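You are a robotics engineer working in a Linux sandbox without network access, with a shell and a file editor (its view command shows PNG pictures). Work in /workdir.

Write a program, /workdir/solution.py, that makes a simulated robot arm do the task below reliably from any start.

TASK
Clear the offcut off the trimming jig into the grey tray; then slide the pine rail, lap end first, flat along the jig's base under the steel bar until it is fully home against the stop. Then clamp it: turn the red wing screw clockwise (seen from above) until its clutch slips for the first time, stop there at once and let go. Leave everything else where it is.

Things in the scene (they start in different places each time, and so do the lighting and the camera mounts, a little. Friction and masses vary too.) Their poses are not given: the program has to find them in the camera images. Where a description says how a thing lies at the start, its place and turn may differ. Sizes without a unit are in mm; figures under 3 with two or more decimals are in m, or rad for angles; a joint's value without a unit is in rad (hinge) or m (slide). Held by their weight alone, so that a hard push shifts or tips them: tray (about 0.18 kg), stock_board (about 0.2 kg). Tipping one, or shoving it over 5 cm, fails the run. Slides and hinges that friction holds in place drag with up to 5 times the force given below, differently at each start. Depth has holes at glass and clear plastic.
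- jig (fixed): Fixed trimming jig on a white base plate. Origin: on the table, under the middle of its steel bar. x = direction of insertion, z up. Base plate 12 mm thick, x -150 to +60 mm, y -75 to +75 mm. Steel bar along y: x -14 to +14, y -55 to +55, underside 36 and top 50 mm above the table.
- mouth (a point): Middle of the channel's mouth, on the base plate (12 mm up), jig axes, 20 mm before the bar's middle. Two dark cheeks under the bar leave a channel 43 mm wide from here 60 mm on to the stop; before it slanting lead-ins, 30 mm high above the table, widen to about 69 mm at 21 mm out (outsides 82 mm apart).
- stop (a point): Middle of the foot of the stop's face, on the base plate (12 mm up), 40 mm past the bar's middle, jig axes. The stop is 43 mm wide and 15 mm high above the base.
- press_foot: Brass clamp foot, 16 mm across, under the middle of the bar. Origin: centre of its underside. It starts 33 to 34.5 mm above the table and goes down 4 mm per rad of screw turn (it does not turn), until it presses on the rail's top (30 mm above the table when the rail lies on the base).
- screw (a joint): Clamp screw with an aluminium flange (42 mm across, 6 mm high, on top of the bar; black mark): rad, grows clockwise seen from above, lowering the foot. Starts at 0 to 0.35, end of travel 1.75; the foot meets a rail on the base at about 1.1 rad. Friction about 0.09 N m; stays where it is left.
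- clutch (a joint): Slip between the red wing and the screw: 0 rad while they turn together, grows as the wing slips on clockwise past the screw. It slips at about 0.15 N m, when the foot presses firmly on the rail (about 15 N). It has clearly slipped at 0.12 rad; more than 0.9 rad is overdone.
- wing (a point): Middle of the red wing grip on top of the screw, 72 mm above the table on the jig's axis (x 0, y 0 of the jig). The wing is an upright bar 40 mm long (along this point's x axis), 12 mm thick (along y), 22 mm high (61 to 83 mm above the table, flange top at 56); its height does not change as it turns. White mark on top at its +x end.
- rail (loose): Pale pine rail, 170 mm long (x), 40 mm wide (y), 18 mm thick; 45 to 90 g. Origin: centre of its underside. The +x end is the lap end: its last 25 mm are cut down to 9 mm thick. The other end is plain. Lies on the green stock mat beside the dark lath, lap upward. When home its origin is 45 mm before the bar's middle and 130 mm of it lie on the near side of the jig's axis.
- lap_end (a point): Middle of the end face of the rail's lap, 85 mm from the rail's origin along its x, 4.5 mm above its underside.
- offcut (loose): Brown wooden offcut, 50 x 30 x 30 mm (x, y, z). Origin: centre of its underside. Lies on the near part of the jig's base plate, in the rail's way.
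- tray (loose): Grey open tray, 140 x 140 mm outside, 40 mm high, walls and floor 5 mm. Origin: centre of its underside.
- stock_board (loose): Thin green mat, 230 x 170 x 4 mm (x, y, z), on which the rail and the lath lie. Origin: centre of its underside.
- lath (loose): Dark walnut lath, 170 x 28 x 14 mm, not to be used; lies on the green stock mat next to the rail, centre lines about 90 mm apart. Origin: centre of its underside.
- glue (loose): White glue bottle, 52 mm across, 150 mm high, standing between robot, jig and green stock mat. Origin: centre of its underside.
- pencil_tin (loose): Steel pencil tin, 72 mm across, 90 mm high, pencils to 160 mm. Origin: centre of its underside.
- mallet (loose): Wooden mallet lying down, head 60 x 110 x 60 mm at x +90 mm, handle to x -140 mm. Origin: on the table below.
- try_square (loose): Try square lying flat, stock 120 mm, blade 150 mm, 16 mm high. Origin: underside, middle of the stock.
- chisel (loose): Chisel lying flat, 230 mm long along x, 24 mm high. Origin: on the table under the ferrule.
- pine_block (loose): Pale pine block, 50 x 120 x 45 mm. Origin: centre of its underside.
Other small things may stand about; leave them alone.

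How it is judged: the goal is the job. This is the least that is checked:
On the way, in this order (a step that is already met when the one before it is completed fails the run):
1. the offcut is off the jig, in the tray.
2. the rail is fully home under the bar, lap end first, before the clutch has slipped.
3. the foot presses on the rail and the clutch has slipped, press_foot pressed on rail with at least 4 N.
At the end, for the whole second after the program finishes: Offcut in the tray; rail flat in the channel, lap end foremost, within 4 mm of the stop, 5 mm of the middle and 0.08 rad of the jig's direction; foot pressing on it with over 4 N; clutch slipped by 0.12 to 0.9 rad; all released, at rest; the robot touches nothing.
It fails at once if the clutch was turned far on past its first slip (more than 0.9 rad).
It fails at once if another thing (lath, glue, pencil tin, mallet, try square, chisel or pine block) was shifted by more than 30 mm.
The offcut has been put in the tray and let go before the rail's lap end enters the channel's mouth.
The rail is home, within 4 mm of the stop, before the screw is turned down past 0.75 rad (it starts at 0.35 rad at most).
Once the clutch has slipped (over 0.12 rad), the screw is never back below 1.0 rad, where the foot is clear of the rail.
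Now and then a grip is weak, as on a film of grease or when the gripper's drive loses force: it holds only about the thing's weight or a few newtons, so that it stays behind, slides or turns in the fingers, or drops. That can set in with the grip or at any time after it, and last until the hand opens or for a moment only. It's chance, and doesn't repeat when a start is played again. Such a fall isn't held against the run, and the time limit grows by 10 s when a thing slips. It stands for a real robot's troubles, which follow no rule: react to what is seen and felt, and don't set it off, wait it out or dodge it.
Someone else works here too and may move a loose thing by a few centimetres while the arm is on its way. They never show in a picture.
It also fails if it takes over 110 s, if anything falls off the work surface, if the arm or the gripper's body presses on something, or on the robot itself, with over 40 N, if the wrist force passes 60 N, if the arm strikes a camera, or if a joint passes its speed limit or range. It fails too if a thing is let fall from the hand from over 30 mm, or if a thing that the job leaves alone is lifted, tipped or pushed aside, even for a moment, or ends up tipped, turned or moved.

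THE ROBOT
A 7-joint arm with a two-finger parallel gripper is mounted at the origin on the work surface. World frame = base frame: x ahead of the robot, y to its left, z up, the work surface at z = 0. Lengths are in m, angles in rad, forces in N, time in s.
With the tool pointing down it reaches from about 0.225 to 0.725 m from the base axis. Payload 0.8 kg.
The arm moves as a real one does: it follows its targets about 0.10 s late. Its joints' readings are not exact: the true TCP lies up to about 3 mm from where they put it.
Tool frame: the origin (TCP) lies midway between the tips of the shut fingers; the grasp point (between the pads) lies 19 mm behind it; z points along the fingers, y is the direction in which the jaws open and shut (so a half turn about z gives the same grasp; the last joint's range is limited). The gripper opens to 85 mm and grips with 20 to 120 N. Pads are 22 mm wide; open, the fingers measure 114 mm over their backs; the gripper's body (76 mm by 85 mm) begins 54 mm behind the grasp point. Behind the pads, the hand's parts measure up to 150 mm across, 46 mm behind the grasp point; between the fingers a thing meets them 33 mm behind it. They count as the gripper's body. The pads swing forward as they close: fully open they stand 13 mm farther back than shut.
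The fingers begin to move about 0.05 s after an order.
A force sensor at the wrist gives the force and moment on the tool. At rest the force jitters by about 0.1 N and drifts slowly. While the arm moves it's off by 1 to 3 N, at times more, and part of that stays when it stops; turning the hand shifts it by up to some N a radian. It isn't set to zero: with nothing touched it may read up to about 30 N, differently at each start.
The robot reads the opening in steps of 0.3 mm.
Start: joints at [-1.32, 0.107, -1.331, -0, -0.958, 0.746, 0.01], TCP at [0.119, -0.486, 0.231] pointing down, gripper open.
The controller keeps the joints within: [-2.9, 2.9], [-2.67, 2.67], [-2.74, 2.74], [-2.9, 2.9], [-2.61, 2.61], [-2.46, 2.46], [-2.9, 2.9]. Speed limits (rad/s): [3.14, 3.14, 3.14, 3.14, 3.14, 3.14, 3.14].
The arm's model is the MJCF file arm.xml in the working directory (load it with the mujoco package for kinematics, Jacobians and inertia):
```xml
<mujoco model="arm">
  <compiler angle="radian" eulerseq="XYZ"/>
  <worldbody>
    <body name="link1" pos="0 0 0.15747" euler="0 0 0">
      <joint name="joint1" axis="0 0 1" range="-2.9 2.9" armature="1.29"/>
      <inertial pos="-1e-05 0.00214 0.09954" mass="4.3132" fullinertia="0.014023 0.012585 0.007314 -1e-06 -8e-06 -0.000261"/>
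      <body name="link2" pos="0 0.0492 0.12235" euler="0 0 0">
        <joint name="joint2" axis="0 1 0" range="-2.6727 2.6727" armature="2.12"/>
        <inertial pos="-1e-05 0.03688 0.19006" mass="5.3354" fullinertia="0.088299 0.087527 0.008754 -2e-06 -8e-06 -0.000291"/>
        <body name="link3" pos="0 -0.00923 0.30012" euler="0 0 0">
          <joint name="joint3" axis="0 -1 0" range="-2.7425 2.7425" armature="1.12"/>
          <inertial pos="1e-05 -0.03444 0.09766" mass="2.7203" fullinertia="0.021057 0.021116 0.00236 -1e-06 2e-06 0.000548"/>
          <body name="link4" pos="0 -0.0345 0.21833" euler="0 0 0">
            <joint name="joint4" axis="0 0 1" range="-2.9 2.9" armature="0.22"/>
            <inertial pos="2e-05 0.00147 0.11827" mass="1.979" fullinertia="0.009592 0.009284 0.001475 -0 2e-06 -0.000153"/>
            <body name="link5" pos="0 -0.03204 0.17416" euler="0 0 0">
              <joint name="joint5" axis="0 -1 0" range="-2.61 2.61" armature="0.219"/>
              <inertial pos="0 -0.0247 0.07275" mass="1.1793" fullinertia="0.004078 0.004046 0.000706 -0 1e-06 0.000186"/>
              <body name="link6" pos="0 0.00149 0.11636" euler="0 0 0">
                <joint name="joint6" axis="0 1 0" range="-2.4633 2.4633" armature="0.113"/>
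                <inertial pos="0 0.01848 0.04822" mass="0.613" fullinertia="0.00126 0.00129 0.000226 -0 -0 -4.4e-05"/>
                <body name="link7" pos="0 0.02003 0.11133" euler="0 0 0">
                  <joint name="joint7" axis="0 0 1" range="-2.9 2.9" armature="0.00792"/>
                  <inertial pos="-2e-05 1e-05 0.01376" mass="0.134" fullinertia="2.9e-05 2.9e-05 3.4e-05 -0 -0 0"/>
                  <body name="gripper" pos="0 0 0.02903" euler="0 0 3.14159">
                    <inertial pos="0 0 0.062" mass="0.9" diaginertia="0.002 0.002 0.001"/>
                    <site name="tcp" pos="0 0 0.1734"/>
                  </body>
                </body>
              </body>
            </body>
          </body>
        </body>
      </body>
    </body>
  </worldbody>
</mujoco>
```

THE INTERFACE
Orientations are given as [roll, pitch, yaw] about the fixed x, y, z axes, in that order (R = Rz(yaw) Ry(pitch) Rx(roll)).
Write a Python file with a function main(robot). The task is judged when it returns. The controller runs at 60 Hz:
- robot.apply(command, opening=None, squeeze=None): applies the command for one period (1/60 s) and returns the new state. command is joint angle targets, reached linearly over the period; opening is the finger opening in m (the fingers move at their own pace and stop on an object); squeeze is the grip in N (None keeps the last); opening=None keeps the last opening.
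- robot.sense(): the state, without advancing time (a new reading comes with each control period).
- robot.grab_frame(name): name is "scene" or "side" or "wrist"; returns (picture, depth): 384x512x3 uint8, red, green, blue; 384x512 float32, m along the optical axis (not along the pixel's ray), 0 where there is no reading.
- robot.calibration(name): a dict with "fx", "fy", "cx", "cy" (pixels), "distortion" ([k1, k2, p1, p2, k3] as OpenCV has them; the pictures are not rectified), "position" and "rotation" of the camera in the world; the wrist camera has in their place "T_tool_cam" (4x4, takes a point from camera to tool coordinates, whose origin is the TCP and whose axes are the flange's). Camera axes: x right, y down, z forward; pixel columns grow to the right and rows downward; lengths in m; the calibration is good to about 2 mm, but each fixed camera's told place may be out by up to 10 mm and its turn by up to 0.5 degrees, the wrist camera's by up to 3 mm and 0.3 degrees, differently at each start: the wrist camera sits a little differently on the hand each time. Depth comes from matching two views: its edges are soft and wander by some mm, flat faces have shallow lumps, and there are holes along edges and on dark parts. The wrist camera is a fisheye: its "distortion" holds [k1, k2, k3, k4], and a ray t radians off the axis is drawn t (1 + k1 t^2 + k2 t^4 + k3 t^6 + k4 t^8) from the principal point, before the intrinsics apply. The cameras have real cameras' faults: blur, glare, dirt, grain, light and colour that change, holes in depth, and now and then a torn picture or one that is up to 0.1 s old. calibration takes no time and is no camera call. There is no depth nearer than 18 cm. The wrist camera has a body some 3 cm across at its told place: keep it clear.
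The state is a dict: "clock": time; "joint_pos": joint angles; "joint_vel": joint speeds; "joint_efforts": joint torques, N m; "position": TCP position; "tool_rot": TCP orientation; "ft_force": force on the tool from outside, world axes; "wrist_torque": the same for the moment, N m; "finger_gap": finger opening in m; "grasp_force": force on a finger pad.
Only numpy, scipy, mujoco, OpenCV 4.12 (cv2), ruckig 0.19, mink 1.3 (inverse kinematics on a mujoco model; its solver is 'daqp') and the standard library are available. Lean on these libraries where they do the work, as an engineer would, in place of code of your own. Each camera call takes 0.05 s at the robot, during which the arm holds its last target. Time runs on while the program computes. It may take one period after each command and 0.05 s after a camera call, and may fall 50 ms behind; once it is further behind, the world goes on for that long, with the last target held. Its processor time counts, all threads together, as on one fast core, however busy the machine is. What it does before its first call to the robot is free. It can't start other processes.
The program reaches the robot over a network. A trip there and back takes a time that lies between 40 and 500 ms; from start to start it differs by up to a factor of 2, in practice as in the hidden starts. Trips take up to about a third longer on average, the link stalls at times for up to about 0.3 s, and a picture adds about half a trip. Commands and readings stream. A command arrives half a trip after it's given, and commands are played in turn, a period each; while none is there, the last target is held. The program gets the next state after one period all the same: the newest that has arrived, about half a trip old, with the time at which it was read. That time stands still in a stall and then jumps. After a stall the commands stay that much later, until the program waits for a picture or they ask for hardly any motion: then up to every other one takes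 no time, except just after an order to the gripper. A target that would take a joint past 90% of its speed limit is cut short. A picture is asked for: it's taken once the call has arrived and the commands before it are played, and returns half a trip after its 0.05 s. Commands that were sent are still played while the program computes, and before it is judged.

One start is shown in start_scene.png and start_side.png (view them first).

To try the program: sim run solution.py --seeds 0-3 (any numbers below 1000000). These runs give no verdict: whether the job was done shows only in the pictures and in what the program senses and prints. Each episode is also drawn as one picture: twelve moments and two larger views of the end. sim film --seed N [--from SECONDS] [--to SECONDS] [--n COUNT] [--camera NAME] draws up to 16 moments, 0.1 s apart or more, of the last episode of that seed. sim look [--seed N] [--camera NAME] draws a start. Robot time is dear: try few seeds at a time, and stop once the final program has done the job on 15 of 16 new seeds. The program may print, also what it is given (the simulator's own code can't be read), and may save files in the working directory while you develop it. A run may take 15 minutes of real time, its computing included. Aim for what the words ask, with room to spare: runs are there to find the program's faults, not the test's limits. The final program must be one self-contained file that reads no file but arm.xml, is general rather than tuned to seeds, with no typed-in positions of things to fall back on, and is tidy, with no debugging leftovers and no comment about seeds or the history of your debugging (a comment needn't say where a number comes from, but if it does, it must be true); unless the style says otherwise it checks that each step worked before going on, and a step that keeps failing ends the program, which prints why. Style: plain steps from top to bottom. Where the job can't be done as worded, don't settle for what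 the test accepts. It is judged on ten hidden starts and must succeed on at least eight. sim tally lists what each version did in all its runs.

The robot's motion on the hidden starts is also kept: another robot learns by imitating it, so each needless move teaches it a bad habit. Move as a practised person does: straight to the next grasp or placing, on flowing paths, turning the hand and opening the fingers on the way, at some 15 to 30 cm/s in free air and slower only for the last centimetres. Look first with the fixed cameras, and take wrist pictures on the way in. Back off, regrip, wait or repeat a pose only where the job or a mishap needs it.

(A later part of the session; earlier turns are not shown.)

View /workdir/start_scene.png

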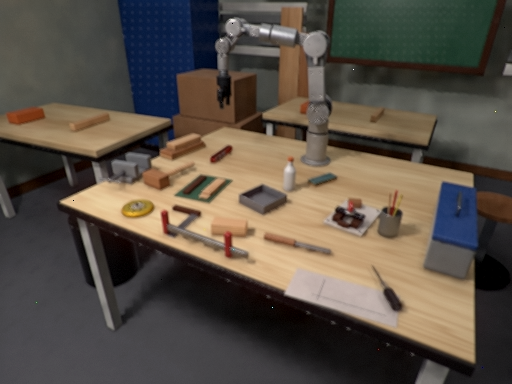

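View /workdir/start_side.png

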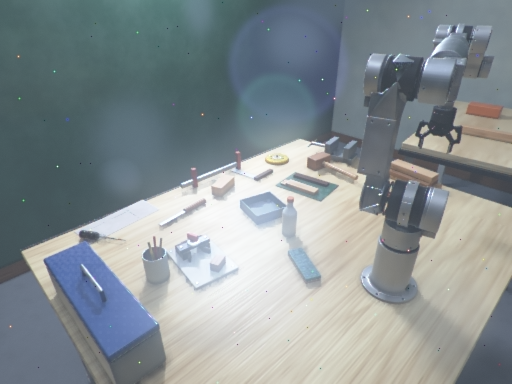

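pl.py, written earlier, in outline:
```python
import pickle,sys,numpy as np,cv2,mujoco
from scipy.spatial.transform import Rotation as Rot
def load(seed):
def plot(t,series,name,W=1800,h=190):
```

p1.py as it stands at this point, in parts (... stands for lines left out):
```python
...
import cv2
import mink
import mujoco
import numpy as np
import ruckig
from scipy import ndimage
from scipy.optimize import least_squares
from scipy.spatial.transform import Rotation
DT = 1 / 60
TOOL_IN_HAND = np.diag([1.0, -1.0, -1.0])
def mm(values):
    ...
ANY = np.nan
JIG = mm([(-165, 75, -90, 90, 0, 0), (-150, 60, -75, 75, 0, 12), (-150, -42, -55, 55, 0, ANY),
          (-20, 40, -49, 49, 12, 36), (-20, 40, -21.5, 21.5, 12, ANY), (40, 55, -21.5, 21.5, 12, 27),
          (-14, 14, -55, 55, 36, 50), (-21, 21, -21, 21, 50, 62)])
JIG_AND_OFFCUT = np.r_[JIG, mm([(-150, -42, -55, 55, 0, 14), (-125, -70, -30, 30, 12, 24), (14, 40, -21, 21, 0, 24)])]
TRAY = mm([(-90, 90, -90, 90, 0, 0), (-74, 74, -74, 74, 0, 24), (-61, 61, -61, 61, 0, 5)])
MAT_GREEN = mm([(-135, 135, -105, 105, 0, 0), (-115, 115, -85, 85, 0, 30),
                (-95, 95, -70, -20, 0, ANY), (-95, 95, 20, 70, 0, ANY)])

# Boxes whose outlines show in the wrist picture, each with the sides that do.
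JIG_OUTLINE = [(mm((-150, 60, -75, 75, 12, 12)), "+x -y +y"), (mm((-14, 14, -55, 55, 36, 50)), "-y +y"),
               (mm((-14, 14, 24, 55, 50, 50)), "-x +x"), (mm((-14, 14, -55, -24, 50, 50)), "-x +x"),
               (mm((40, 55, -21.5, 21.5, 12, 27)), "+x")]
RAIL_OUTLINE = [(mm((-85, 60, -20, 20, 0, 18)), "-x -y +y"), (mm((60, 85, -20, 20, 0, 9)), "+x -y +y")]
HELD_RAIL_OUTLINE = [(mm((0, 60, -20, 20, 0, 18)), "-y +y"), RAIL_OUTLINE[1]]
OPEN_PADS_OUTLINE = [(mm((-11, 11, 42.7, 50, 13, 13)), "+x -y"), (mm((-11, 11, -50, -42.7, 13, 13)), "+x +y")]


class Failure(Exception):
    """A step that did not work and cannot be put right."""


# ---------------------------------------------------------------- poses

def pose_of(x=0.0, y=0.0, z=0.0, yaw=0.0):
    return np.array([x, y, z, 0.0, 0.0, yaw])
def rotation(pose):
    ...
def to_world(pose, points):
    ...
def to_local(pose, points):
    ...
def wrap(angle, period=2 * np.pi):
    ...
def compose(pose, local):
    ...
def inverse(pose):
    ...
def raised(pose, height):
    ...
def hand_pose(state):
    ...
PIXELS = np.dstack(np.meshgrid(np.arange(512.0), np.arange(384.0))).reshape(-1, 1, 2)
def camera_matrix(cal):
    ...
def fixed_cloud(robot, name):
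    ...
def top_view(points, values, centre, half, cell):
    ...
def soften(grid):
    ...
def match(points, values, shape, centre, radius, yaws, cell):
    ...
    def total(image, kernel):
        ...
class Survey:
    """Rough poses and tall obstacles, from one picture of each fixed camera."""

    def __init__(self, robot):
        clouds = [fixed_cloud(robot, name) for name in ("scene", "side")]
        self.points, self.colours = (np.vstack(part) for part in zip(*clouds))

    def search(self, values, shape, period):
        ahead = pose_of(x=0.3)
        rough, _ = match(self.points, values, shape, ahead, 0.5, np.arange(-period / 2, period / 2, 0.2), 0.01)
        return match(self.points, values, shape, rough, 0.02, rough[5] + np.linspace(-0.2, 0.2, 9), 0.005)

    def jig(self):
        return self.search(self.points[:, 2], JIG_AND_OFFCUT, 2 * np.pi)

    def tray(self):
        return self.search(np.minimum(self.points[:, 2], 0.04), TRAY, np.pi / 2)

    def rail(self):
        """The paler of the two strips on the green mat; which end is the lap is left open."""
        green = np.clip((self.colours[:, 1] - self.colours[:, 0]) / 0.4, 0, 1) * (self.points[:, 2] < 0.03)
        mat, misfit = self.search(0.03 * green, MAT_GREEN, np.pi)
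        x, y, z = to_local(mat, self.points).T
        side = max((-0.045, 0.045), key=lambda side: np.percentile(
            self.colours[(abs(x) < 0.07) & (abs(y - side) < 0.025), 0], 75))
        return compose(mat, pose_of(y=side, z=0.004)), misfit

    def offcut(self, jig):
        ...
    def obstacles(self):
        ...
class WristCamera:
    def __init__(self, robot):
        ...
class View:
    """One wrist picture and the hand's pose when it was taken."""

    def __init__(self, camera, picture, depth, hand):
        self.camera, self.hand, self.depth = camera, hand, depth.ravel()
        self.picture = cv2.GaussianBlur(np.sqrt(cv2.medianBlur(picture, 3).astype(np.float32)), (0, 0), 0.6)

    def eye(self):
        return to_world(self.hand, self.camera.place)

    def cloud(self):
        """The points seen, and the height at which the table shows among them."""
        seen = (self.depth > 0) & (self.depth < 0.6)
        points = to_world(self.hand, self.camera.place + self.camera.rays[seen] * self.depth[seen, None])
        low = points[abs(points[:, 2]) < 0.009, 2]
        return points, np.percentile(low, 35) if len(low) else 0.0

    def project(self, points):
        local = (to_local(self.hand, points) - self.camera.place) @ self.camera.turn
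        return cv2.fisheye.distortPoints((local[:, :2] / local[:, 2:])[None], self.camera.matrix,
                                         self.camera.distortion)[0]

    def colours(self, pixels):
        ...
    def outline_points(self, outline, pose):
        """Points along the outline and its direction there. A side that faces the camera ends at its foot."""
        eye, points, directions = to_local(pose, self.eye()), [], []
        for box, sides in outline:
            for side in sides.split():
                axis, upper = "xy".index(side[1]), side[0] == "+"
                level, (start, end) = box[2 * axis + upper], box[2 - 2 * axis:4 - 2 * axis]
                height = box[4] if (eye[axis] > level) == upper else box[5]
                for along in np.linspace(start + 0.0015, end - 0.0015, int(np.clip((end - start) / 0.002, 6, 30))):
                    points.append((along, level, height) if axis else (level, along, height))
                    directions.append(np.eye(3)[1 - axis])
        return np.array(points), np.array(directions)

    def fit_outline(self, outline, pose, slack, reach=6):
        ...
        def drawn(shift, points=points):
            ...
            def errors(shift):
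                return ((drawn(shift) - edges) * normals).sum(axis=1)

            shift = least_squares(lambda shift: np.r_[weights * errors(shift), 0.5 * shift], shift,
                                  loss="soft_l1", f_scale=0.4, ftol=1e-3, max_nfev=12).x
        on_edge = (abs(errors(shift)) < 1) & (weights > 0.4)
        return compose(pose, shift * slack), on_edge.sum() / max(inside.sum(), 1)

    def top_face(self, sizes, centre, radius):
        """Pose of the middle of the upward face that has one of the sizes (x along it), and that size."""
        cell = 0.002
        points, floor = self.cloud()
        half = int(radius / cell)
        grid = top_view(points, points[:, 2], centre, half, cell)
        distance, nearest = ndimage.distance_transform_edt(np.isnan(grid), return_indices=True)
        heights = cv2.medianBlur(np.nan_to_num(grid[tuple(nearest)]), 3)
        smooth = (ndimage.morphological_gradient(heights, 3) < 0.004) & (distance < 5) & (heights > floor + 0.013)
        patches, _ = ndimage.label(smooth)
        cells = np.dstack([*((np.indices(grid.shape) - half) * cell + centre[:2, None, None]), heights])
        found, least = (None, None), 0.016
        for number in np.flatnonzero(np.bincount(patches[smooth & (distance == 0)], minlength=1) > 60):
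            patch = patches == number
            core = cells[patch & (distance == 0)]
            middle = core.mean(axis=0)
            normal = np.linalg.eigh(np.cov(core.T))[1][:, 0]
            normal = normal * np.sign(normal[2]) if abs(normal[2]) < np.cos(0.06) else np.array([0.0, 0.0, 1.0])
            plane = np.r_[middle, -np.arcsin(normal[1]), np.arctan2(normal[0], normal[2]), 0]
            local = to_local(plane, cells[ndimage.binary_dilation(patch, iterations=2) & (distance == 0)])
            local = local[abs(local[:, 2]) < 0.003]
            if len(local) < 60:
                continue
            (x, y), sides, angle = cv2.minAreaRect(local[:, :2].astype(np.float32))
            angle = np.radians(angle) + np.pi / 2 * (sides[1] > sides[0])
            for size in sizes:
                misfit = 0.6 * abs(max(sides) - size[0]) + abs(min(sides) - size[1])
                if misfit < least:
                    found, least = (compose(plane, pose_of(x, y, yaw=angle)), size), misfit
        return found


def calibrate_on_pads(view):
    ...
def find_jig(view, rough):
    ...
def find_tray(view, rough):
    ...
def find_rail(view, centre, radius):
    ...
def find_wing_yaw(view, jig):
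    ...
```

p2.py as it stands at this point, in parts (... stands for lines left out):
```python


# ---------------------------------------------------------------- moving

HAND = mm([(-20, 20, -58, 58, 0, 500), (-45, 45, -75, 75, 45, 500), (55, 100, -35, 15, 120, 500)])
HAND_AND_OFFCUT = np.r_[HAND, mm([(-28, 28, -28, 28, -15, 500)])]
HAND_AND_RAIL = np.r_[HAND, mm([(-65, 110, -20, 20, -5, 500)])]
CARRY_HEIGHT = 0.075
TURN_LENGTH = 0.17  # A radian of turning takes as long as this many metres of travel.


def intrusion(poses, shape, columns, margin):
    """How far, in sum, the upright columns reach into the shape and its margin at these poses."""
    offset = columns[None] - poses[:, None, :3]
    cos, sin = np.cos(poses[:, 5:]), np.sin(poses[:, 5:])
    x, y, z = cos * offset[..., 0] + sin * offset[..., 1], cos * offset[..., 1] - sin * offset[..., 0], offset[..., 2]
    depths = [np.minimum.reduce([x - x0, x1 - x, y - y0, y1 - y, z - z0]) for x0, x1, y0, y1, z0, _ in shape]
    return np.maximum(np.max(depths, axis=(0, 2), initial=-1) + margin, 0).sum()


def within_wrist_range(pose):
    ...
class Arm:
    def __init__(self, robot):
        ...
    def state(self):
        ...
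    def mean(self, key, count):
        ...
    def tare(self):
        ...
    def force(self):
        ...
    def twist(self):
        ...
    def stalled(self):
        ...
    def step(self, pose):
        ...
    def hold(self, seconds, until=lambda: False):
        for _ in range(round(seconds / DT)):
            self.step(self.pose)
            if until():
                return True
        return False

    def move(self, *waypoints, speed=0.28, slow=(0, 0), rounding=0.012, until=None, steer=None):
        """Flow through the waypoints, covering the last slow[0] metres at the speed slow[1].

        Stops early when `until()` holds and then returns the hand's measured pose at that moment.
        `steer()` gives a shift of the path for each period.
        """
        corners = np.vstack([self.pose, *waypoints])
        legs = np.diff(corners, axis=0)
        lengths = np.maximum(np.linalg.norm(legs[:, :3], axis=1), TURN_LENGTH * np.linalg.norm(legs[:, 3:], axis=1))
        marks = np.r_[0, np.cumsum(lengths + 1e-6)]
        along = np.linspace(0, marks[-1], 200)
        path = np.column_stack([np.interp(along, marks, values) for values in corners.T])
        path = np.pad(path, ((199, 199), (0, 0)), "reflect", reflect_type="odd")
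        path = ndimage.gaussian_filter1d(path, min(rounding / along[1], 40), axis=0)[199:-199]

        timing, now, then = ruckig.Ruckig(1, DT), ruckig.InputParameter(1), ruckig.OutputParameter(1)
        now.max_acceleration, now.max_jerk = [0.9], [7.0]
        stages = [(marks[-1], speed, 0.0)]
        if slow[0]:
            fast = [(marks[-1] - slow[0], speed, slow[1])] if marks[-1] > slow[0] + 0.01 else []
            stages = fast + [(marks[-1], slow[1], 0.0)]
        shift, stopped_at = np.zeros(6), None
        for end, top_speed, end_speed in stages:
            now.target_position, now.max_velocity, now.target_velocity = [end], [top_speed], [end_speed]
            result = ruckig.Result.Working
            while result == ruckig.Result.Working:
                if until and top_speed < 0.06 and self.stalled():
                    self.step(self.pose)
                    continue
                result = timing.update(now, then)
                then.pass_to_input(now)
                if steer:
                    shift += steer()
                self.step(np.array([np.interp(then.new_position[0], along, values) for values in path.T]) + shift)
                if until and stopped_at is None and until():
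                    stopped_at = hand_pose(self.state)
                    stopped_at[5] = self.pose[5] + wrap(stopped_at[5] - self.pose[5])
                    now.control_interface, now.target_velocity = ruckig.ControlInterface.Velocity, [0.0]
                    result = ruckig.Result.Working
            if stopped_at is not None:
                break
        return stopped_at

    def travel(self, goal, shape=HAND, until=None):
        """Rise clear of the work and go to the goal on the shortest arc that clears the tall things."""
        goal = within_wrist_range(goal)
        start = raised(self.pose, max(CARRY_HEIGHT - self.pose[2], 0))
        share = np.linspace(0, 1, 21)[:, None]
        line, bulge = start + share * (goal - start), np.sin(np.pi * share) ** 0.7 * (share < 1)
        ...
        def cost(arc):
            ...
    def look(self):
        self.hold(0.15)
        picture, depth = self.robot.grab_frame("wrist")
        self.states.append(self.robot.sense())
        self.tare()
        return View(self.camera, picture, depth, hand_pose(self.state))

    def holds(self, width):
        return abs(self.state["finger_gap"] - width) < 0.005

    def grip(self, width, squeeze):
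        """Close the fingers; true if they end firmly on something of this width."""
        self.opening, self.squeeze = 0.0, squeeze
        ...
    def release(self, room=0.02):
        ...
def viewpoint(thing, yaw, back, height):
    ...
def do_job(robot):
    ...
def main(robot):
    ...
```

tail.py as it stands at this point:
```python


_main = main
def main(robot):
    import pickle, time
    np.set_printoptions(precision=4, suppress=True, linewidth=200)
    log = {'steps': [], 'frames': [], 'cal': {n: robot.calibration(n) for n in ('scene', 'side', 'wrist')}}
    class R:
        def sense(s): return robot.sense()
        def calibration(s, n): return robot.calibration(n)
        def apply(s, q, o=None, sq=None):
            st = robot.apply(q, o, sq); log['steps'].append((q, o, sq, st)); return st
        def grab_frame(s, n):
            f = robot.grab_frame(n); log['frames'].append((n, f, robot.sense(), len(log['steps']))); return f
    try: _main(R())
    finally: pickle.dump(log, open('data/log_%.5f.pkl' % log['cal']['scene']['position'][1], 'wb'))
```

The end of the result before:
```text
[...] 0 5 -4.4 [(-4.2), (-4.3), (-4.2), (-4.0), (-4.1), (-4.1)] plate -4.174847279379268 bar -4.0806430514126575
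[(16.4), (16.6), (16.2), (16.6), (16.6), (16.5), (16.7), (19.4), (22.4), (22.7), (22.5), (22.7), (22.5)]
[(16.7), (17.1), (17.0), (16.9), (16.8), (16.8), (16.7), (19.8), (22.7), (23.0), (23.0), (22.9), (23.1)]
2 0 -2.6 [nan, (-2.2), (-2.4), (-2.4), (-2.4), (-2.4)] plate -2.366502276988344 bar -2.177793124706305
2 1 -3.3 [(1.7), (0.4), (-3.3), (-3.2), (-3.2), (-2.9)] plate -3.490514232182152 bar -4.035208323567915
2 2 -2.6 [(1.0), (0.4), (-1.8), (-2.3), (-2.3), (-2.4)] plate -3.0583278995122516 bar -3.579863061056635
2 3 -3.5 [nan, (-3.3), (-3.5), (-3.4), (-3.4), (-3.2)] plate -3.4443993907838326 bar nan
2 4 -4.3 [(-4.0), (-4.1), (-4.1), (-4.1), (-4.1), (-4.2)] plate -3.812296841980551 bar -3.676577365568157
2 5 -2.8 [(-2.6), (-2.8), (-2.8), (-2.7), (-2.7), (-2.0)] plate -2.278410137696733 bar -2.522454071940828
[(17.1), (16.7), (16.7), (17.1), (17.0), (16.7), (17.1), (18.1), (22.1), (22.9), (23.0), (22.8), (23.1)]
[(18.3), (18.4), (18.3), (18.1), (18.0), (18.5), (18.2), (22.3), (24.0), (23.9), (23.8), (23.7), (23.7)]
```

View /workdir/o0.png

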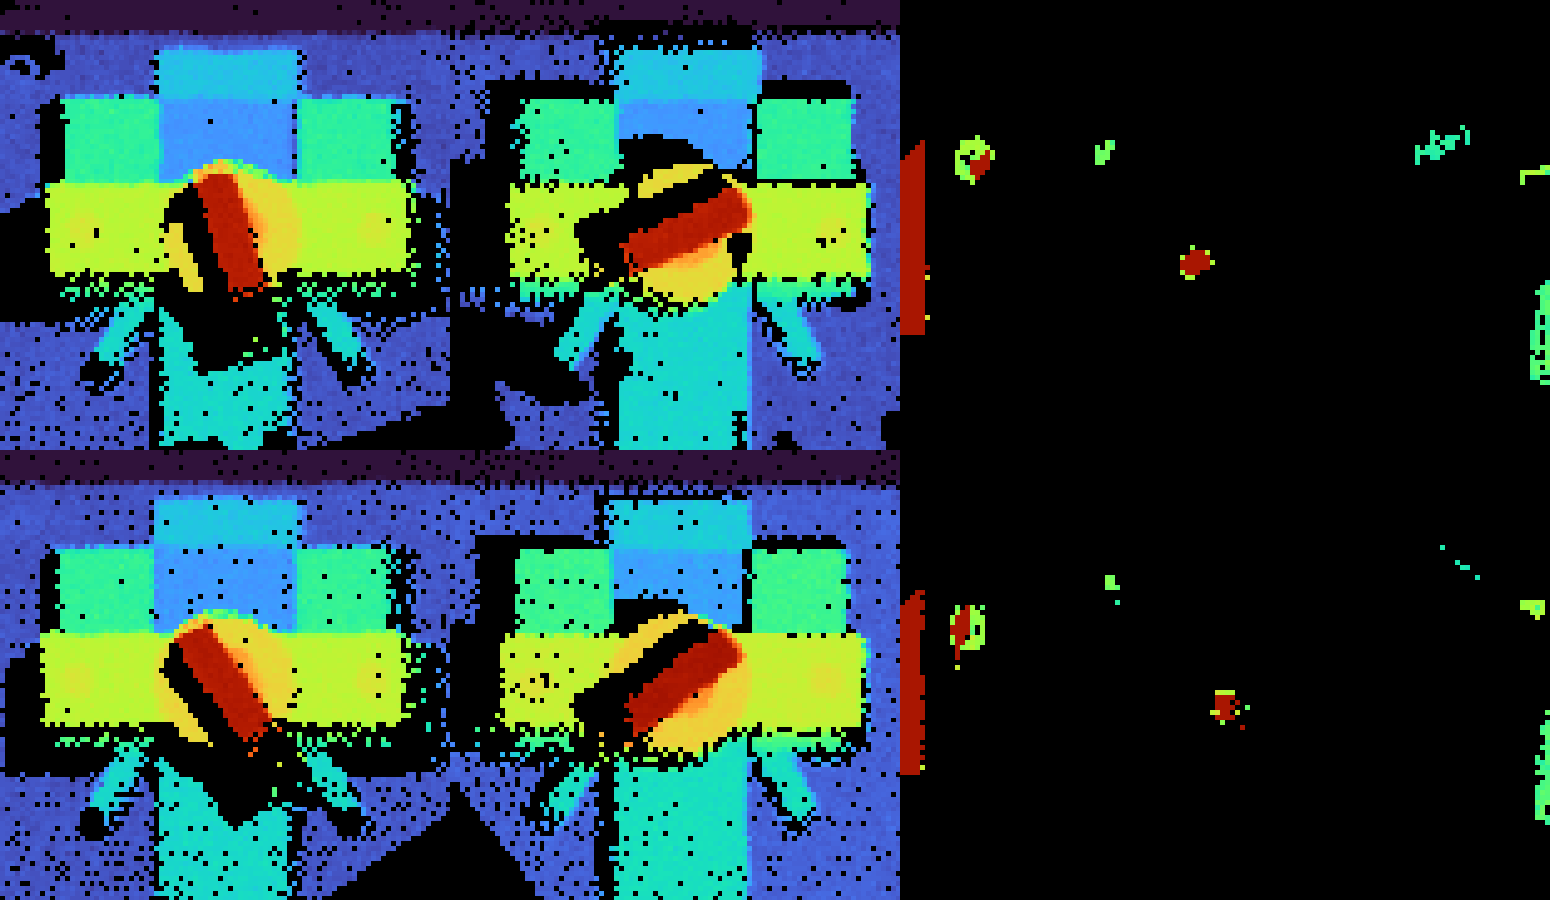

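```bash
cd /workdir; cat > t4.py <<'E'
from pl import *
np.set_printoptions(precision=1,suppress=True,linewidth=200)
for seed in (0,2):
    L,g,C,Y=load(seed); P=g('position'); t=g('clock')
    for f in L['frames'][2:]:
        n=f[3]; print(seed,'last state %.2f'%t[n-1],1e3*(P[n-1]-C[n-1]),'after pic %.2f'%f[2]['clock'],1e3*(f[2]['position']-C[n-1]),'v',1e3*np.abs(f[2]['joint_vel']).max().round(3),*[('%.2f'%t[m],1e3*(P[m]-C[n-1])) for m in (n,n+6) if m<len(t)])
    # settle after descent to the wing
    k=np.flatnonzero((np.abs(np.diff(C[:,2]))<1e-7)&(abs(C[1:,2]-.06)<.002))[0]
    print([(round(t[m]-t[k],2),round(1e3*(P[m,2]-C[k,2]),1)) for m in range(k,k+50,4)])
E
python t4.py | sed 's/np.float64//g;s/array//g'
```

```text
0 last state 4.42 [-5.2 -3.3 -0.3] after pic 4.72 [-0.8  0.2  0.5] v 6.0 ('4.83', ([-0.5,  0.1,  0.7])) ('4.92', ([-0.2,  0.3,  0.7]))
0 last state 8.57 [ 1.8  2.  10.1] after pic 8.88 [1.  0.5 1.9] v 15.0 ('8.97', ([0.5, 0.3, 1. ])) ('9.04', ([0.3, 0.2, 0.7]))
0 last state 12.44 [0.6 3.6 1.3] after pic 12.77 [0.1 0.3 0.7] v 11.0 ('12.78', ([0.2, 0.4, 0.7])) ('12.85', ([0.3, 0.7, 0.5]))
0 last state 17.76 [ 0.1 -5.5 10.4] after pic 18.08 [ 1.2 -0.3  2.2] v 15.0 ('18.12', ([ 1. , -0.3,  1.9])) ('18.20', ([ 0.8, -0.2,  1.3]))
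0 last state 25.17 [-3.9  7.8 35.3] after pic 25.67 [0.6 0.4 2.2] v 12.0 ('25.69', ([0.5, 0.3, 1.9])) ('25.76', ([0.2, 0.4, 1.2]))
0 last state 32.27 [ -2.3 -15.7 -22.2] after pic 32.66 [-1.3 -0.4 -1.8] v 10.0
[((0.0), (14.4)), ((0.06), (10.1)), ((0.11), (5.6)), ((0.19), (-0.0)), ((0.27), (-0.7)), ((0.31), (0.0)), ((0.31), (0.0)), ((0.31), (0.0)), ((0.53), (-0.1)), ((0.61), (0.4)), ((0.65), (-0.0)), ((0.74), (-0.4)), ((0.8), (0.3))]
2 last state 4.32 [-5.6 -4.3  1.1] after pic 4.65 [-0.7  0.1  0.6] v 7.0 ('4.76', ([-0.3,  0.1,  0.7])) ('4.86', ([-0.3,  0. ,  0.3]))
2 last state 8.19 [1.  2.3 3. ] after pic 8.49 [-0.   0.1  0.5] v 7.0 ('8.50', ([-0. ,  0.2,  0.4])) ('8.61', ([-0.2,  0.1,  0.1]))
2 last state 11.50 [8.1 6.  2.4] after pic 11.86 [0.9 0.1 1.7] v 9.0 ('11.87', ([0.9, 0.2, 1.6])) ('11.97', ([0.4, 0.5, 0.7]))
2 last state 16.42 [ 1.9 -2.6  6.1] after pic 16.74 [ 0.8 -0.1  1.3] v 8.0 ('16.76', ([ 0.7, -0.3,  1.2])) ('16.79', ([ 0.7, -0.4,  0.9]))
2 last state 24.20 [-1.   1.3  5.3] after pic 24.58 [0.1 0.3 1.6] v 7.0 ('24.60', ([0.1, 0.4, 1.5])) ('24.70', ([0.2, 0.3, 1.2]))
2 last state 31.07 [  5.7 -19.6 -30.4] after pic 31.52 [-0.3  0.9  0.7] v 22.0
[((0.0), (21.0)), ((0.07), (16.3)), ((0.12), (12.4)), ((0.21), (6.5)), ((0.28), (1.9)), ((0.33), (-0.5)), ((0.4), (-0.5)), ((0.46), (0.4)), ((0.54), (-0.0)), ((0.61), (-0.6)), ((0.66), (-0.1)), ((0.7), (0.4)), ((0.78), (0.0))]
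```

```bash
cd /workdir; python - <<'E'
s=open('p1.py').read()
def rep(a,b):
    global s
    assert a in s,a
    s=s.replace(a,b)
a=s.index('# Boxes whose outlines'); b=s.index('class Failure')
s=s[:a]+'''# Boxes whose outlines show in the wrist picture, each with the sides that do.
JIG_OUTLINE = [(mm((-149.6, 59.6, -74.6, 74.6, 12, 12)), "+x -y +y"), (mm((-14, 14, -54.6, 54.6, 36, 50)), "-y +y"),
               (mm((-14, 14, 24, 55, 50, 50)), "-x +x"), (mm((-14, 14, -55, -24, 50, 50)), "-x +x"),
               (mm((40, 55, -21.5, 21.5, 12, 27)), "+x")]
LAP_OUTLINE = (mm((60, 84.7, -19.7, 19.7, 0, 9)), "+x -y +y")
RAIL_OUTLINE = [(mm((-84.7, 60, -19.7, 19.7, 0, 18)), "-x -y +y"), LAP_OUTLINE]
HELD_RAIL_OUTLINE = [(mm((10, 60, -19.7, 19.7, 0, 18)), "-y +y"), LAP_OUTLINE]
OPEN_PADS_OUTLINE = [(mm((-11, 9.5, 42.7, 50, 14, 14)), "+x -y"), (mm((-11, 9.5, -50, -42.7, 14, 14)), "+x +y")]


'''+s[b:]
rep('''    def search(self, values, shape, period):
        ahead = pose_of(x=0.3)
        rough, _ = match(self.points, values, shape, ahead, 0.5, np.arange(-period / 2, period / 2, 0.2), 0.01)
        return match(self.points, values, shape, rough, 0.02, rough[5] + np.linspace(-0.2, 0.2, 9), 0.005)
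''','''    def search(self, name, values, shape, period, least_score):
        yaws = np.arange(-period / 2, period / 2, 0.2)
        rough, _ = match(self.points, values, shape, pose_of(x=0.25), 0.5, yaws, 0.01)
        pose, score = match(self.points, values, shape, rough, 0.02, rough[5] + np.linspace(-0.2, 0.2, 9), 0.005)
        if score < least_score:
            raise Failure(f"the fixed cameras do not show the {name}")
        return pose
''')
rep("self.search(self.points[:, 2], JIG_AND_OFFCUT, 2 * np.pi)",'self.search("jig", self.points[:, 2], JIG_AND_OFFCUT, 2 * np.pi, 0.6)')
rep("self.search(np.minimum(self.points[:, 2], 0.04), TRAY, np.pi / 2)",'self.search("tray", np.minimum(self.points[:, 2], 0.04), TRAY, np.pi / 2, 0.25)')
rep("mat, misfit = self.search(0.03 * green, MAT_GREEN, np.pi)",'mat = self.search("green mat", 0.03 * green, MAT_GREEN, np.pi, 0.2)')
rep("pose_of(y=side, z=0.004)), misfit","pose_of(y=side, z=0.004))")
rep("        x, y, z = to_local(mat","        x, y, _ = to_local(mat")
rep('''        self.camera, self.hand, self.depth = camera, hand, depth.ravel()
''','''        self.camera, self.hand, self.depth = camera, hand, depth.ravel()
        self.unproject()
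''')
a=s.index('    def eye(self)'); b=s.index('    def project')
s=s[:a]+'''    def unproject(self):
        """Work out the points seen, and the height at which the table shows among them."""
        seen = (self.depth > 0) & (self.depth < 0.6)
        self.eye = to_world(self.hand, self.camera.place)
        self.points = to_world(self.hand, self.camera.place + self.camera.rays[seen] * self.depth[seen, None])
        low = self.points[abs(self.points[:, 2]) < 0.009, 2]
        self.floor = np.percentile(low, 35) if len(low) else 0.0

    def heights(self, pose, box):
        """Heights, in the axes of the pose, of the points inside the box."""
        local = to_local(pose, self.points)
        return local[((local > box[::2]) & (local < box[1::2])).all(axis=1), 2]

'''+s[b:]
rep("self.eye()","self.eye")
a=s.index('    def top_face')
s=s[:a]+'''    def faces(self, size, tolerance):
        """Poses of the upward faces of this length (along x) and width, the best fit first."""
        cell, half = 0.002, int(0.7 * self.eye[2] / 0.002)
        centre = to_world(self.hand, [0.05, 0, 0])
        grid = top_view(self.points, self.points[:, 2], centre, half, cell)
        distance, nearest = ndimage.distance_transform_edt(np.isnan(grid), return_indices=True)
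        heights, seen = cv2.medianBlur(np.nan_to_num(grid[tuple(nearest)]), 3), distance == 0
        smooth = ndimage.morphological_gradient(heights, 3) < 0.004
        patches, _ = ndimage.label(smooth & (distance < 7) & (heights > self.floor + 0.0145))
        cells = np.dstack([*((np.indices(grid.shape) - half) * cell + centre[:2, None, None]), heights])
        found = []
        for number in np.flatnonzero(np.bincount(patches[seen], minlength=1)[1:] > 50) + 1:
            patch = patches == number
            core = cells[patch & seen]
            normal = np.linalg.eigh(np.cov(core.T))[1][:, 0]
            normal = normal * np.sign(normal[2]) if abs(normal[2]) < np.cos(0.06) else np.array([0.0, 0.0, 1.0])
            plane = np.r_[core.mean(axis=0), -np.arcsin(normal[1]), np.arctan2(normal[0], normal[2]), 0]
            local = to_local(plane, cells[ndimage.binary_dilation(patch, iterations=2) & seen])
            (x, y), sides, angle = cv2.minAreaRect(local[abs(local[:, 2]) < 0.003, :2].astype(np.float32))
            angle = np.radians(angle) + np.pi / 2 * (sides[1] > sides[0])
            misfit = 0.5 * abs(max(sides) + cell - size[0]) + abs(min(sides) + cell - size[1])
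            if misfit < tolerance:
                found.append((misfit, compose(plane, pose_of(x, y, yaw=angle))))
        return [face for _, face in sorted(found, key=lambda item: item[0])]


def calibrate_on_pads(view):
    """Correct the wrist camera's place on the hand by where it sees the fully open pads."""
    pads, share = view.fit_outline(OPEN_PADS_OUTLINE, view.hand, mm((2, 2, 2, 0, 0, 0)), reach=8)
    if share > 0.7:
        view.camera.place = view.camera.place - to_local(view.hand, pads[:3])
        view.unproject()


# Each find_ function returns None if the picture does not show the thing well enough.

def find_jig(view, rough):
    yaws = rough[5] + np.linspace(-0.2, 0.2, 9)
    jig, score = match(view.points, view.points[:, 2] - view.floor, JIG, rough, 0.036, yaws, 0.003)
    return find_jig_again(view, raised(jig, view.floor)) if score > 0.6 else None


def find_jig_again(view, jig):
    plate = view.heights(jig, mm((-145, 55, -70, 70, 7, 17)))
    if len(plate) > 300:
        jig = raised(jig, np.median(plate) - 0.012)
    jig, share = view.fit_outline(JIG_OUTLINE, jig, mm((3, 3, 0, 0, 0, 30)), reach=5)
    return jig if share > 0.5 else None


def find_tray(view, rough):
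    heights = np.minimum(view.points[:, 2] - view.floor, 0.04)
    tray, score = match(view.points, heights, TRAY, rough, 0.07, np.arange(-0.8, 0.8, 0.13), 0.005)
    return pose_of(tray[0], tray[1], view.floor, tray[5]) if score > 0.45 else None


def find_offcut(view, jig):
    """Middle of the offcut's top face, and its size along the face's axes: it may lie or stand on end."""
    for size in (mm((50, 30, 30)), mm((30, 30, 50))):
        for face in view.faces(size, 0.011):
            x, y, _ = to_local(jig, face[:3])
            part_of_jig = abs(x - 0.015) < 0.04 and abs(y) < 0.06
            if not part_of_jig and -0.004 < face[2] - view.floor - size[2] < 0.03:
                return face, size
    return None


def find_rail(view):
    """The rail, lying lap upward, with its x towards the lap."""
    for face in view.faces(mm((145, 40)), 0.014):
        ends = [compose(face, pose_of(yaw=turn)) for turn in (0, np.pi)]
        laps = [len(view.heights(end, mm((77, 93, -15, 15, -12, -6)))) for end in ends]
        if max(laps) > 20 + 2 * min(laps):
            rough = compose(ends[np.argmax(laps)], pose_of(x=0.0125, z=-0.018))
            rail, share = view.fit_outline(RAIL_OUTLINE, rough, mm((3, 2, 0, 0, 0, 20)))
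            return rail if share > 0.6 else rough
    return None


def find_held_rail(view, expected):
    """The rail's pose in the hand; it is too near for depth."""
    for pitch in (0, 0.15, 0.3, -0.15):
        guess = compose(view.hand, expected + [0, 0, 0, 0, pitch, 0])
        rail, share = view.fit_outline(HELD_RAIL_OUTLINE, guess, mm((5, 1, 0, 0, 50, 10)), reach=8)
        if share > 0.65:
            return compose(inverse(view.hand), rail)
    return None


def find_wing(view, jig):
    """The wing's direction in the jig's axes, from the spread of the red about the screw's axis."""
    spots = np.mgrid[-0.028:0.028:57j, -0.028:0.028:57j].reshape(2, -1).T
    pixels = view.project(to_world(jig, np.c_[spots, np.full(len(spots), 0.074)]))
    r, g, b = view.colours(pixels[None])[0].T
    redness = (r - np.maximum(g, b)) / (r + 1)
    red = spots[redness > 0.65 * np.percentile(redness, 92)]
    if len(red) < 200:
        return None
    spread, axes = np.linalg.eigh(np.cov(red.T))
    return np.arctan2(axes[1, 1], axes[0, 1]) if spread[1] > 2.5 * spread[0] else None
'''
open('p1.py','w').write(s)

s=open('p2.py').read()
rep("if until and top_speed < 0.06 and","if until and top_speed < 0.1 and")
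rep("until=None, steer=None","until=None")
rep('''        `steer()` gives a shift of the path for each period.
''','''        A slow watched move waits while no readings arrive.
''')
rep("shift, stopped_at = np.zeros(6), None","stopped_at = None")
rep('''                if steer:
                    shift += steer()
''','')
rep(" for values in path.T]) + shift)"," for values in path.T]))")
rep("self.hold(0.15)","self.hold(0.25)")
rep("[x - x0, x1 - x, y - y0, y1 - y, z - z0]","[x - x0, x1 - x, y - y0, y1 - y, z - z0 - margin / 2]")
rep("[0.9], [7.0]","[0.9], [6.0]")
rep("(-65, 110, -20, 20, -5, 500)","(-75, 97, -20, 20, -5, 500)")
a=s.index('    def holds(self')
s=s[:a]+'''    def descend(self, goal):
        """Come down on the goal from above, gently at the end; false if something is in the way."""
        above = compose(goal, pose_of(z=0.045))
        goal, above = within_wrist_range(goal), within_wrist_range(above)
        gentle = lambda: self.pose[2] < above[2] and self.force()[2] > 8
        return self.move(above, goal, speed=0.22, slow=(0.024, 0.05), until=gentle) is None

    def holds(self, width):
        return abs(self.state["finger_gap"] - width) < 0.005

    def grip(self, width, squeeze):
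        """Close the fingers, a second time if the grip is weak; true if they hold something of this width."""
        for attempt in range(2):
            if attempt:
                self.release(0.008)
            self.opening, self.squeeze = 0.0, squeeze
            firm = self.hold(1.2, until=lambda: self.mean("grasp_force", 3) > 0.7 * squeeze)
            if firm or not self.holds(width):
                break
        return self.holds(width)

    def release(self, room=0.02):
        gap = self.state["finger_gap"]
        self.opening = min(gap + room, 0.085)
        self.hold(1.0, until=lambda: self.state["finger_gap"] > gap + 0.003)


# ---------------------------------------------------------------- the job

ATTEMPTS = 4
LOOK_HEIGHT = 0.12
RAIL_WIDTH, WING_WIDTH = 0.04, 0.012
RAIL_GRASP = pose_of(x=-0.011, z=0.003)  # Near its centre of mass, yet clear of the lead-ins when it is home.
RAIL_AT_ENTRY, RAIL_AT_HOME = pose_of(x=-0.129, z=0.011), pose_of(x=-0.045, z=0.011)  # 1 mm low, to bear on the base.


def viewpoint(arm, thing, yaw, back, height=LOOK_HEIGHT):
    """Hand pose above and `back` behind a thing, lifted if something tall stands there."""
    pose = compose(pose_of(thing[0], thing[1], height, yaw), pose_of(x=-back))
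    while pose[2] < 0.18 and intrusion(pose[None], HAND, arm.obstacles, 0.015) > 0:
        pose = raised(pose, 0.015)
    return pose


def make_out(arm, view, find):
    """What `find` sees in the view, or else in a second picture; and the view it was seen in."""
    found = find(view)
    if found is None:
        view = arm.look()
        found = find(view)
    return found, view


def require(arm, view, find, name):
    found, view = make_out(arm, view, find)
    if found is None:
        raise Failure(f"the wrist camera does not show the {name}")
    return found, view


def locate(arm, view, find, name, back):
    """Find a loose thing in the view, or else from higher up and then from close above it."""
    found, view = make_out(arm, view, find)
    if found is not None:
        return found, view
    print(f"The {name} is not where it was expected: looking from higher up.")
    arm.travel(viewpoint(arm, arm.pose, arm.pose[5], 0.03, height=0.24))
    far, far_view = require(arm, arm.look(), find, name)
    arm.travel(viewpoint(arm, far if name == "rail" else far[0], arm.pose[5], back))
    found, view = make_out(arm, arm.look(), find)
    return (far, far_view) if found is None else (found, view)


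def crowding(arm, view, grasp, opening):
    """How much stands where the open fingers and the hand would go."""
    reach = opening / 2
    fingers = [np.array([-0.014, 0.014, y, y + 0.022, 0.002, 0.06]) for y in (reach - 0.004, -reach - 0.018)]
    blocked = sum(len(view.heights(grasp, finger)) for finger in fingers)
    return blocked / 50 + 50 * intrusion(grasp[None], HAND, arm.obstacles, 0.01)


def pick(arm, grasp, width, squeeze):
    arm.opening = width + 0.026
    return arm.descend(grasp) and arm.grip(width, squeeze)


def look_again(arm, place, back):
    arm.opening = 0.085 if arm.pose[2] > 0.06 else max(arm.opening, 0.06)
    arm.travel(viewpoint(arm, place, arm.pose[5], back))
    return arm.look()


def clear_offcut(arm, view, jig, tray, next_yaw):
    for _ in range(ATTEMPTS):
        (face, size), view = locate(arm, view, lambda view: find_offcut(view, jig), "offcut", 0.01)
        if abs(to_local(tray, face[:3])[:2]).max() < 0.055 and face[2] - view.floor < size[2] + 0.012:
            return

        # Grasp across whichever pair of sides needs little turning and leaves the fingers room.
        grasps = [(compose(face, pose_of(z=-0.021, yaw=k * np.pi / 2)), size[1 - k % 2]) for k in range(4)]
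        grasp, width = min(grasps, key=lambda option: abs(wrap(option[0][5] - arm.pose[5])) + 15 * option[1]
                           + crowding(arm, view, option[0], option[1] + 0.026))
        if not pick(arm, grasp, width, 40):
            print("The offcut was not gripped.")
            view = look_again(arm, face, 0.01)
            continue

        # Carry it over the tray, turned so that the hand clears what stands beside the tray.
        low = [pose_of(tray[0], tray[1], 0.015, arm.pose[5] + turn) for turn in np.linspace(-1.2, 1.2, 13)]
        yaw = min(low, key=lambda pose: 1.1 * abs(pose[5] - arm.pose[5]) + abs(pose[5] - next_yaw)
                  + 50 * intrusion(pose[None], HAND, arm.obstacles, 0.025))[5]
        lost_at = arm.travel(viewpoint(arm, tray, yaw, 0.02), HAND_AND_OFFCUT, until=lambda: not arm.holds(width))
        if lost_at is None:
            tray, view = require(arm, arm.look(), lambda view: find_tray(view, tray), "tray")
        if not arm.holds(width):
            print("The offcut slipped from the fingers.")
            view = look_again(arm, arm.pose if lost_at is None else lost_at, 0.02)
            continue

        spot = pose_of(tray[0], tray[1], tray[2] + 0.005 + size[2] - 0.021, yaw)
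        if not arm.descend(spot) and arm.state["position"][2] > spot[2] + 0.025:
            print("Something was in the way over the tray.")
            arm.travel(viewpoint(arm, tray, yaw, 0.02), HAND_AND_OFFCUT)
            tray, view = require(arm, arm.look(), lambda view: find_tray(view, tray), "tray")
            arm.descend(np.r_[tray[:2], spot[2:]])
        placed = arm.holds(width) and arm.state["position"][2] < spot[2] + 0.025
        arm.release()
        if placed:
            return
        view = look_again(arm, tray, 0.02)
    raise Failure("the offcut could not be put in the tray")


def bring_rail(arm, jig, rail):
    """Fetch the rail and hold it flat on the base before the mouth. Returns the hand's pose on the rail."""
    arm.opening = RAIL_WIDTH + 0.026
    arm.travel(viewpoint(arm, rail, rail[5], 0.065))
    view = arm.look()
    for _ in range(ATTEMPTS):
        rail, view = locate(arm, view, find_rail, "rail", 0.065)
        on_rail = min((RAIL_GRASP + pose_of(x=-back) for back in (0, 0.02, 0.04)),
                      key=lambda local: -40 * local[0] + crowding(arm, view, compose(rail, local), 0.066))
        if not pick(arm, compose(rail, on_rail), RAIL_WIDTH, 60):
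            print("The rail was not gripped.")
            view = look_again(arm, rail, 0.065)
            continue

        entry = compose(compose(jig, RAIL_AT_ENTRY), on_rail)
        lost_at = arm.travel(raised(entry, 0.06), HAND_AND_RAIL, until=lambda: not arm.holds(RAIL_WIDTH))
        if lost_at is None:
            held, view = make_out(arm, arm.look(), lambda view: find_held_rail(view, inverse(on_rail)))
        if not arm.holds(RAIL_WIDTH):
            print("The rail slipped from the fingers.")
            view = look_again(arm, arm.pose if lost_at is None else lost_at, 0.055)
            continue
        if held is None:
            print("The rail has moved far in the fingers: setting it down to grasp it anew.")
            arm.squeeze = 20
            arm.move(entry, speed=0.04, until=lambda: arm.force()[2] > 12)
            arm.release()
            view = look_again(arm, entry, 0.055)
            continue

        on_rail = pose_of(x=-held[0], z=on_rail[2])
        entry = within_wrist_range(compose(compose(jig, RAIL_AT_ENTRY), on_rail))
        if abs(held[4]) < 0.06:
            if arm.move(entry, speed=0.2, slow=(0.012, 0.04), until=lambda: arm.force()[2] > 10) is None:
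                return on_rail
        else:
            arm.squeeze = 20
            arm.move(entry, speed=0.15, slow=(0.012 + 0.1 * abs(held[4]), 0.04), until=lambda: arm.force()[2] > 10)
        print("The rail has shifted in the fingers: letting it lie flat and gripping again.")
        arm.release(0.008)
        arm.move(entry)
        if arm.grip(RAIL_WIDTH, 60):
            return on_rail
        view = look_again(arm, entry, 0.055)
    raise Failure("the rail could not be brought to the jig")


def push(arm, jig, goal, speed):
    """Slide the held rail towards the stop. Returns how far short of the goal the hand met firm resistance."""
    def resistance():
        return -(arm.force() @ rotation(jig))[0]

    arm.move(within_wrist_range(goal), speed=speed, slow=(0.016, 0.025), until=lambda: resistance() > 12)
    if not arm.hold(0.7, until=lambda: resistance() > 7):
        return None
    short = to_local(hand_pose(arm.state), goal[:3])[0]
    sprung = to_local(hand_pose(arm.state), arm.pose[:3])[0]
    arm.move(compose(arm.pose, pose_of(x=-max(sprung - 0.003, 0))), speed=0.05)
    return short


def slide_rail_home(arm, jig, on_rail, wing):
    """Push until the stop is felt, then check from over the wing. Returns that view and the jig in it."""
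    goal = compose(compose(jig, RAIL_AT_HOME), on_rail + pose_of(x=0.007))
    regrasp = within_wrist_range(compose(compose(jig, RAIL_AT_HOME), RAIL_GRASP + pose_of(x=-0.035)))
    for attempt in range(ATTEMPTS):
        short = push(arm, jig, goal, speed=0.03 if attempt else 0.07)
        arm.release(0.008)
        if short is not None and (attempt or short < 0.016):
            clear = raised(arm.pose, 0.085)
            arm.move(raised(arm.pose, 0.03), clear, within_wrist_range(viewpoint(arm, jig, jig[5] + wing, 0.03)))
            jig, view = require(arm, arm.look(), lambda view: find_jig_again(view, jig), "jig")
            before_stop = view.heights(jig, mm((35, 38, -15, 15, 5, 35)))
            if len(before_stop) < 10 or 0.017 < np.median(before_stop) < 0.026:
                return view, jig
            arm.opening = RAIL_WIDTH + 0.02
            arm.descend(regrasp)
        else:
            arm.move(regrasp, speed=0.1)
        print("The rail is not surely home: gripping it again.")
        if not arm.grip(RAIL_WIDTH, 60):
            break
        goal = compose(compose(jig, RAIL_AT_HOME), RAIL_GRASP + pose_of(x=0.005))
    raise Failure("the rail could not be pushed home")


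class Turning:
    """Watches the moment while the wing is turned: level while the screw runs, a step up when it is tight."""

    FREE = 0.65  # The foot cannot reach the rail within this turn.
    SLIP = 0.28  # Turn past the step that leaves the clutch clearly slipped.
    MOST = 1.6  # From any start, this turn slips the clutch without overdoing it.

    def __init__(self, arm):
        self.arm, self.running, self.turned, self.tight_at, self.weak = arm, [], 0.0, None, False

    def turn(self, already):
        """Turn the gripped wing on from `already`; true if the clutch was felt to slip."""
        arm, start = self.arm, self.arm.pose[5]
        self.tight_at, self.weak = None, False

        def enough():
            self.turned = already - wrap(hand_pose(arm.state)[5] - start)
            self.weak |= arm.state["finger_gap"] > WING_WIDTH + 0.003
            if 0.12 < self.turned - already and self.turned < self.FREE:
                self.running.append(arm.twist())
            if self.turned < self.FREE or not self.running or arm.twist() < np.median(self.running[-15:]) + 0.07:
                self.tight_at = None
            elif self.tight_at is None:
                self.tight_at = self.turned
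            ordered = already + start - arm.pose[5]
            return self.weak or (self.tight_at is not None and ordered > self.tight_at + self.SLIP)

        arm.move(arm.pose + pose_of(yaw=already - self.MOST), speed=0.9 * TURN_LENGTH,
                 slow=((self.MOST - self.FREE) * TURN_LENGTH, 0.45 * TURN_LENGTH), until=enough)
        end = already + start - arm.pose[5]
        arm.hold(0.8, until=lambda: enough() is None or self.turned > end - 0.04)
        return self.tight_at is not None


def clamp(arm, view, jig, wing):
    def wing_turned(view):
        yaw, _ = require(arm, view, lambda view: find_wing(view, jig), "wing")
        return wrap(wing - yaw - 0.8, np.pi) + 0.8

    wing -= wing_turned(view)
    turning, turned, tight_at = Turning(arm), 0.0, None
    for _ in range(ATTEMPTS):
        if pick(arm, compose(jig, pose_of(z=0.068, yaw=wing - turned)), WING_WIDTH, 60) and turning.turn(turned):
            tight_at = turning.tight_at
        arm.release(0.016)
        arm.move(raised(arm.pose, 0.045))
        jig, view = require(arm, arm.look(), lambda view: find_jig_again(view, jig), "jig")
        turned = wing_turned(view)
        if turned > (Turning.MOST - 0.15 if tight_at is None else tight_at + 0.18):
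            print(f"The wing was turned {turned:.2f} rad; " + ("the clutch's slip was not felt." if tight_at is None
                                                              else f"the clutch slipped from {tight_at:.2f} rad."))
            return
        print("The clutch has not surely slipped: gripping the wing again.")
    raise Failure("the screw could not be turned until its clutch slips")


def do_job(robot):
    arm = Arm(robot)

    # Look with the fixed cameras.
    survey = Survey(robot)
    jig, tray, rail = survey.jig(), survey.tray(), survey.rail()
    arm.obstacles = survey.obstacles()

    # On the way to the offcut, measure the jig and its wing with the wrist camera.
    arm.travel(viewpoint(arm, survey.offcut(jig), jig[5], 0.01))
    view = arm.look()
    calibrate_on_pads(view)
    jig, view = require(arm, view, lambda view: find_jig(view, jig), "jig")
    wing, view = require(arm, view, lambda view: find_wing(view, jig), "wing")
    wing = wrap(wing - 0.7, np.pi) + 0.7

    clear_offcut(arm, view, jig, tray, next_yaw=rail[5])
    on_rail = bring_rail(arm, jig, rail)
    view, jig = slide_rail_home(arm, jig, on_rail, wing)
    clamp(arm, view, jig, wing)


def main(robot):
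    try:
        do_job(robot)
        print("Done.")
    except Failure as why:
        print(f"Stopped: {why}.")
'''
open('p2.py','w').write(s)

s=open('tail.py').read()
s=s.replace("_main = main\n",'''_main = main
def _trace(owner, name, get, put, show=lambda r: r):
    f = get(name)
    def g(*a, **k):
        r = f(*a, **k); print('   ', name, show(r)); return r
    put(name, g)
for _n in 'find_jig_again find_tray find_offcut find_rail find_held_rail find_wing push'.split(): _trace(0, _n, globals().get, globals().__setitem__)
_trace(0, 'match', globals().get, globals().__setitem__, lambda r: round(float(r[1]), 2))
_trace(0, 'fit_outline', lambda n: getattr(View, n), lambda n, g: setattr(View, n, g), lambda r: round(float(r[1]), 2))
''')
open('tail.py','w').write(s)
E
cat > r.sh <<'E'
#!/bin/bash
cat p1.py p2.py > solution.py; cat solution.py tail.py > dbg.py
for s in "$@"; do sim run dbg.py --seeds $s | grep -v '^1 run' | perl -0pe 's/\n +(match|fit_outline) / |$1 /g; s/array|np.float64//g; s/ +/ /g; s/\(forces.*?\)//'; mv data/log_* data/L$s.pkl; done
E
./r.sh 1 3 4 5
```

```text
./r.sh: line 3: perl: command not found
./r.sh: line 3: perl: command not found
./r.sh: line 3: perl: command not found
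./r.sh: line 3: perl: command not found
```

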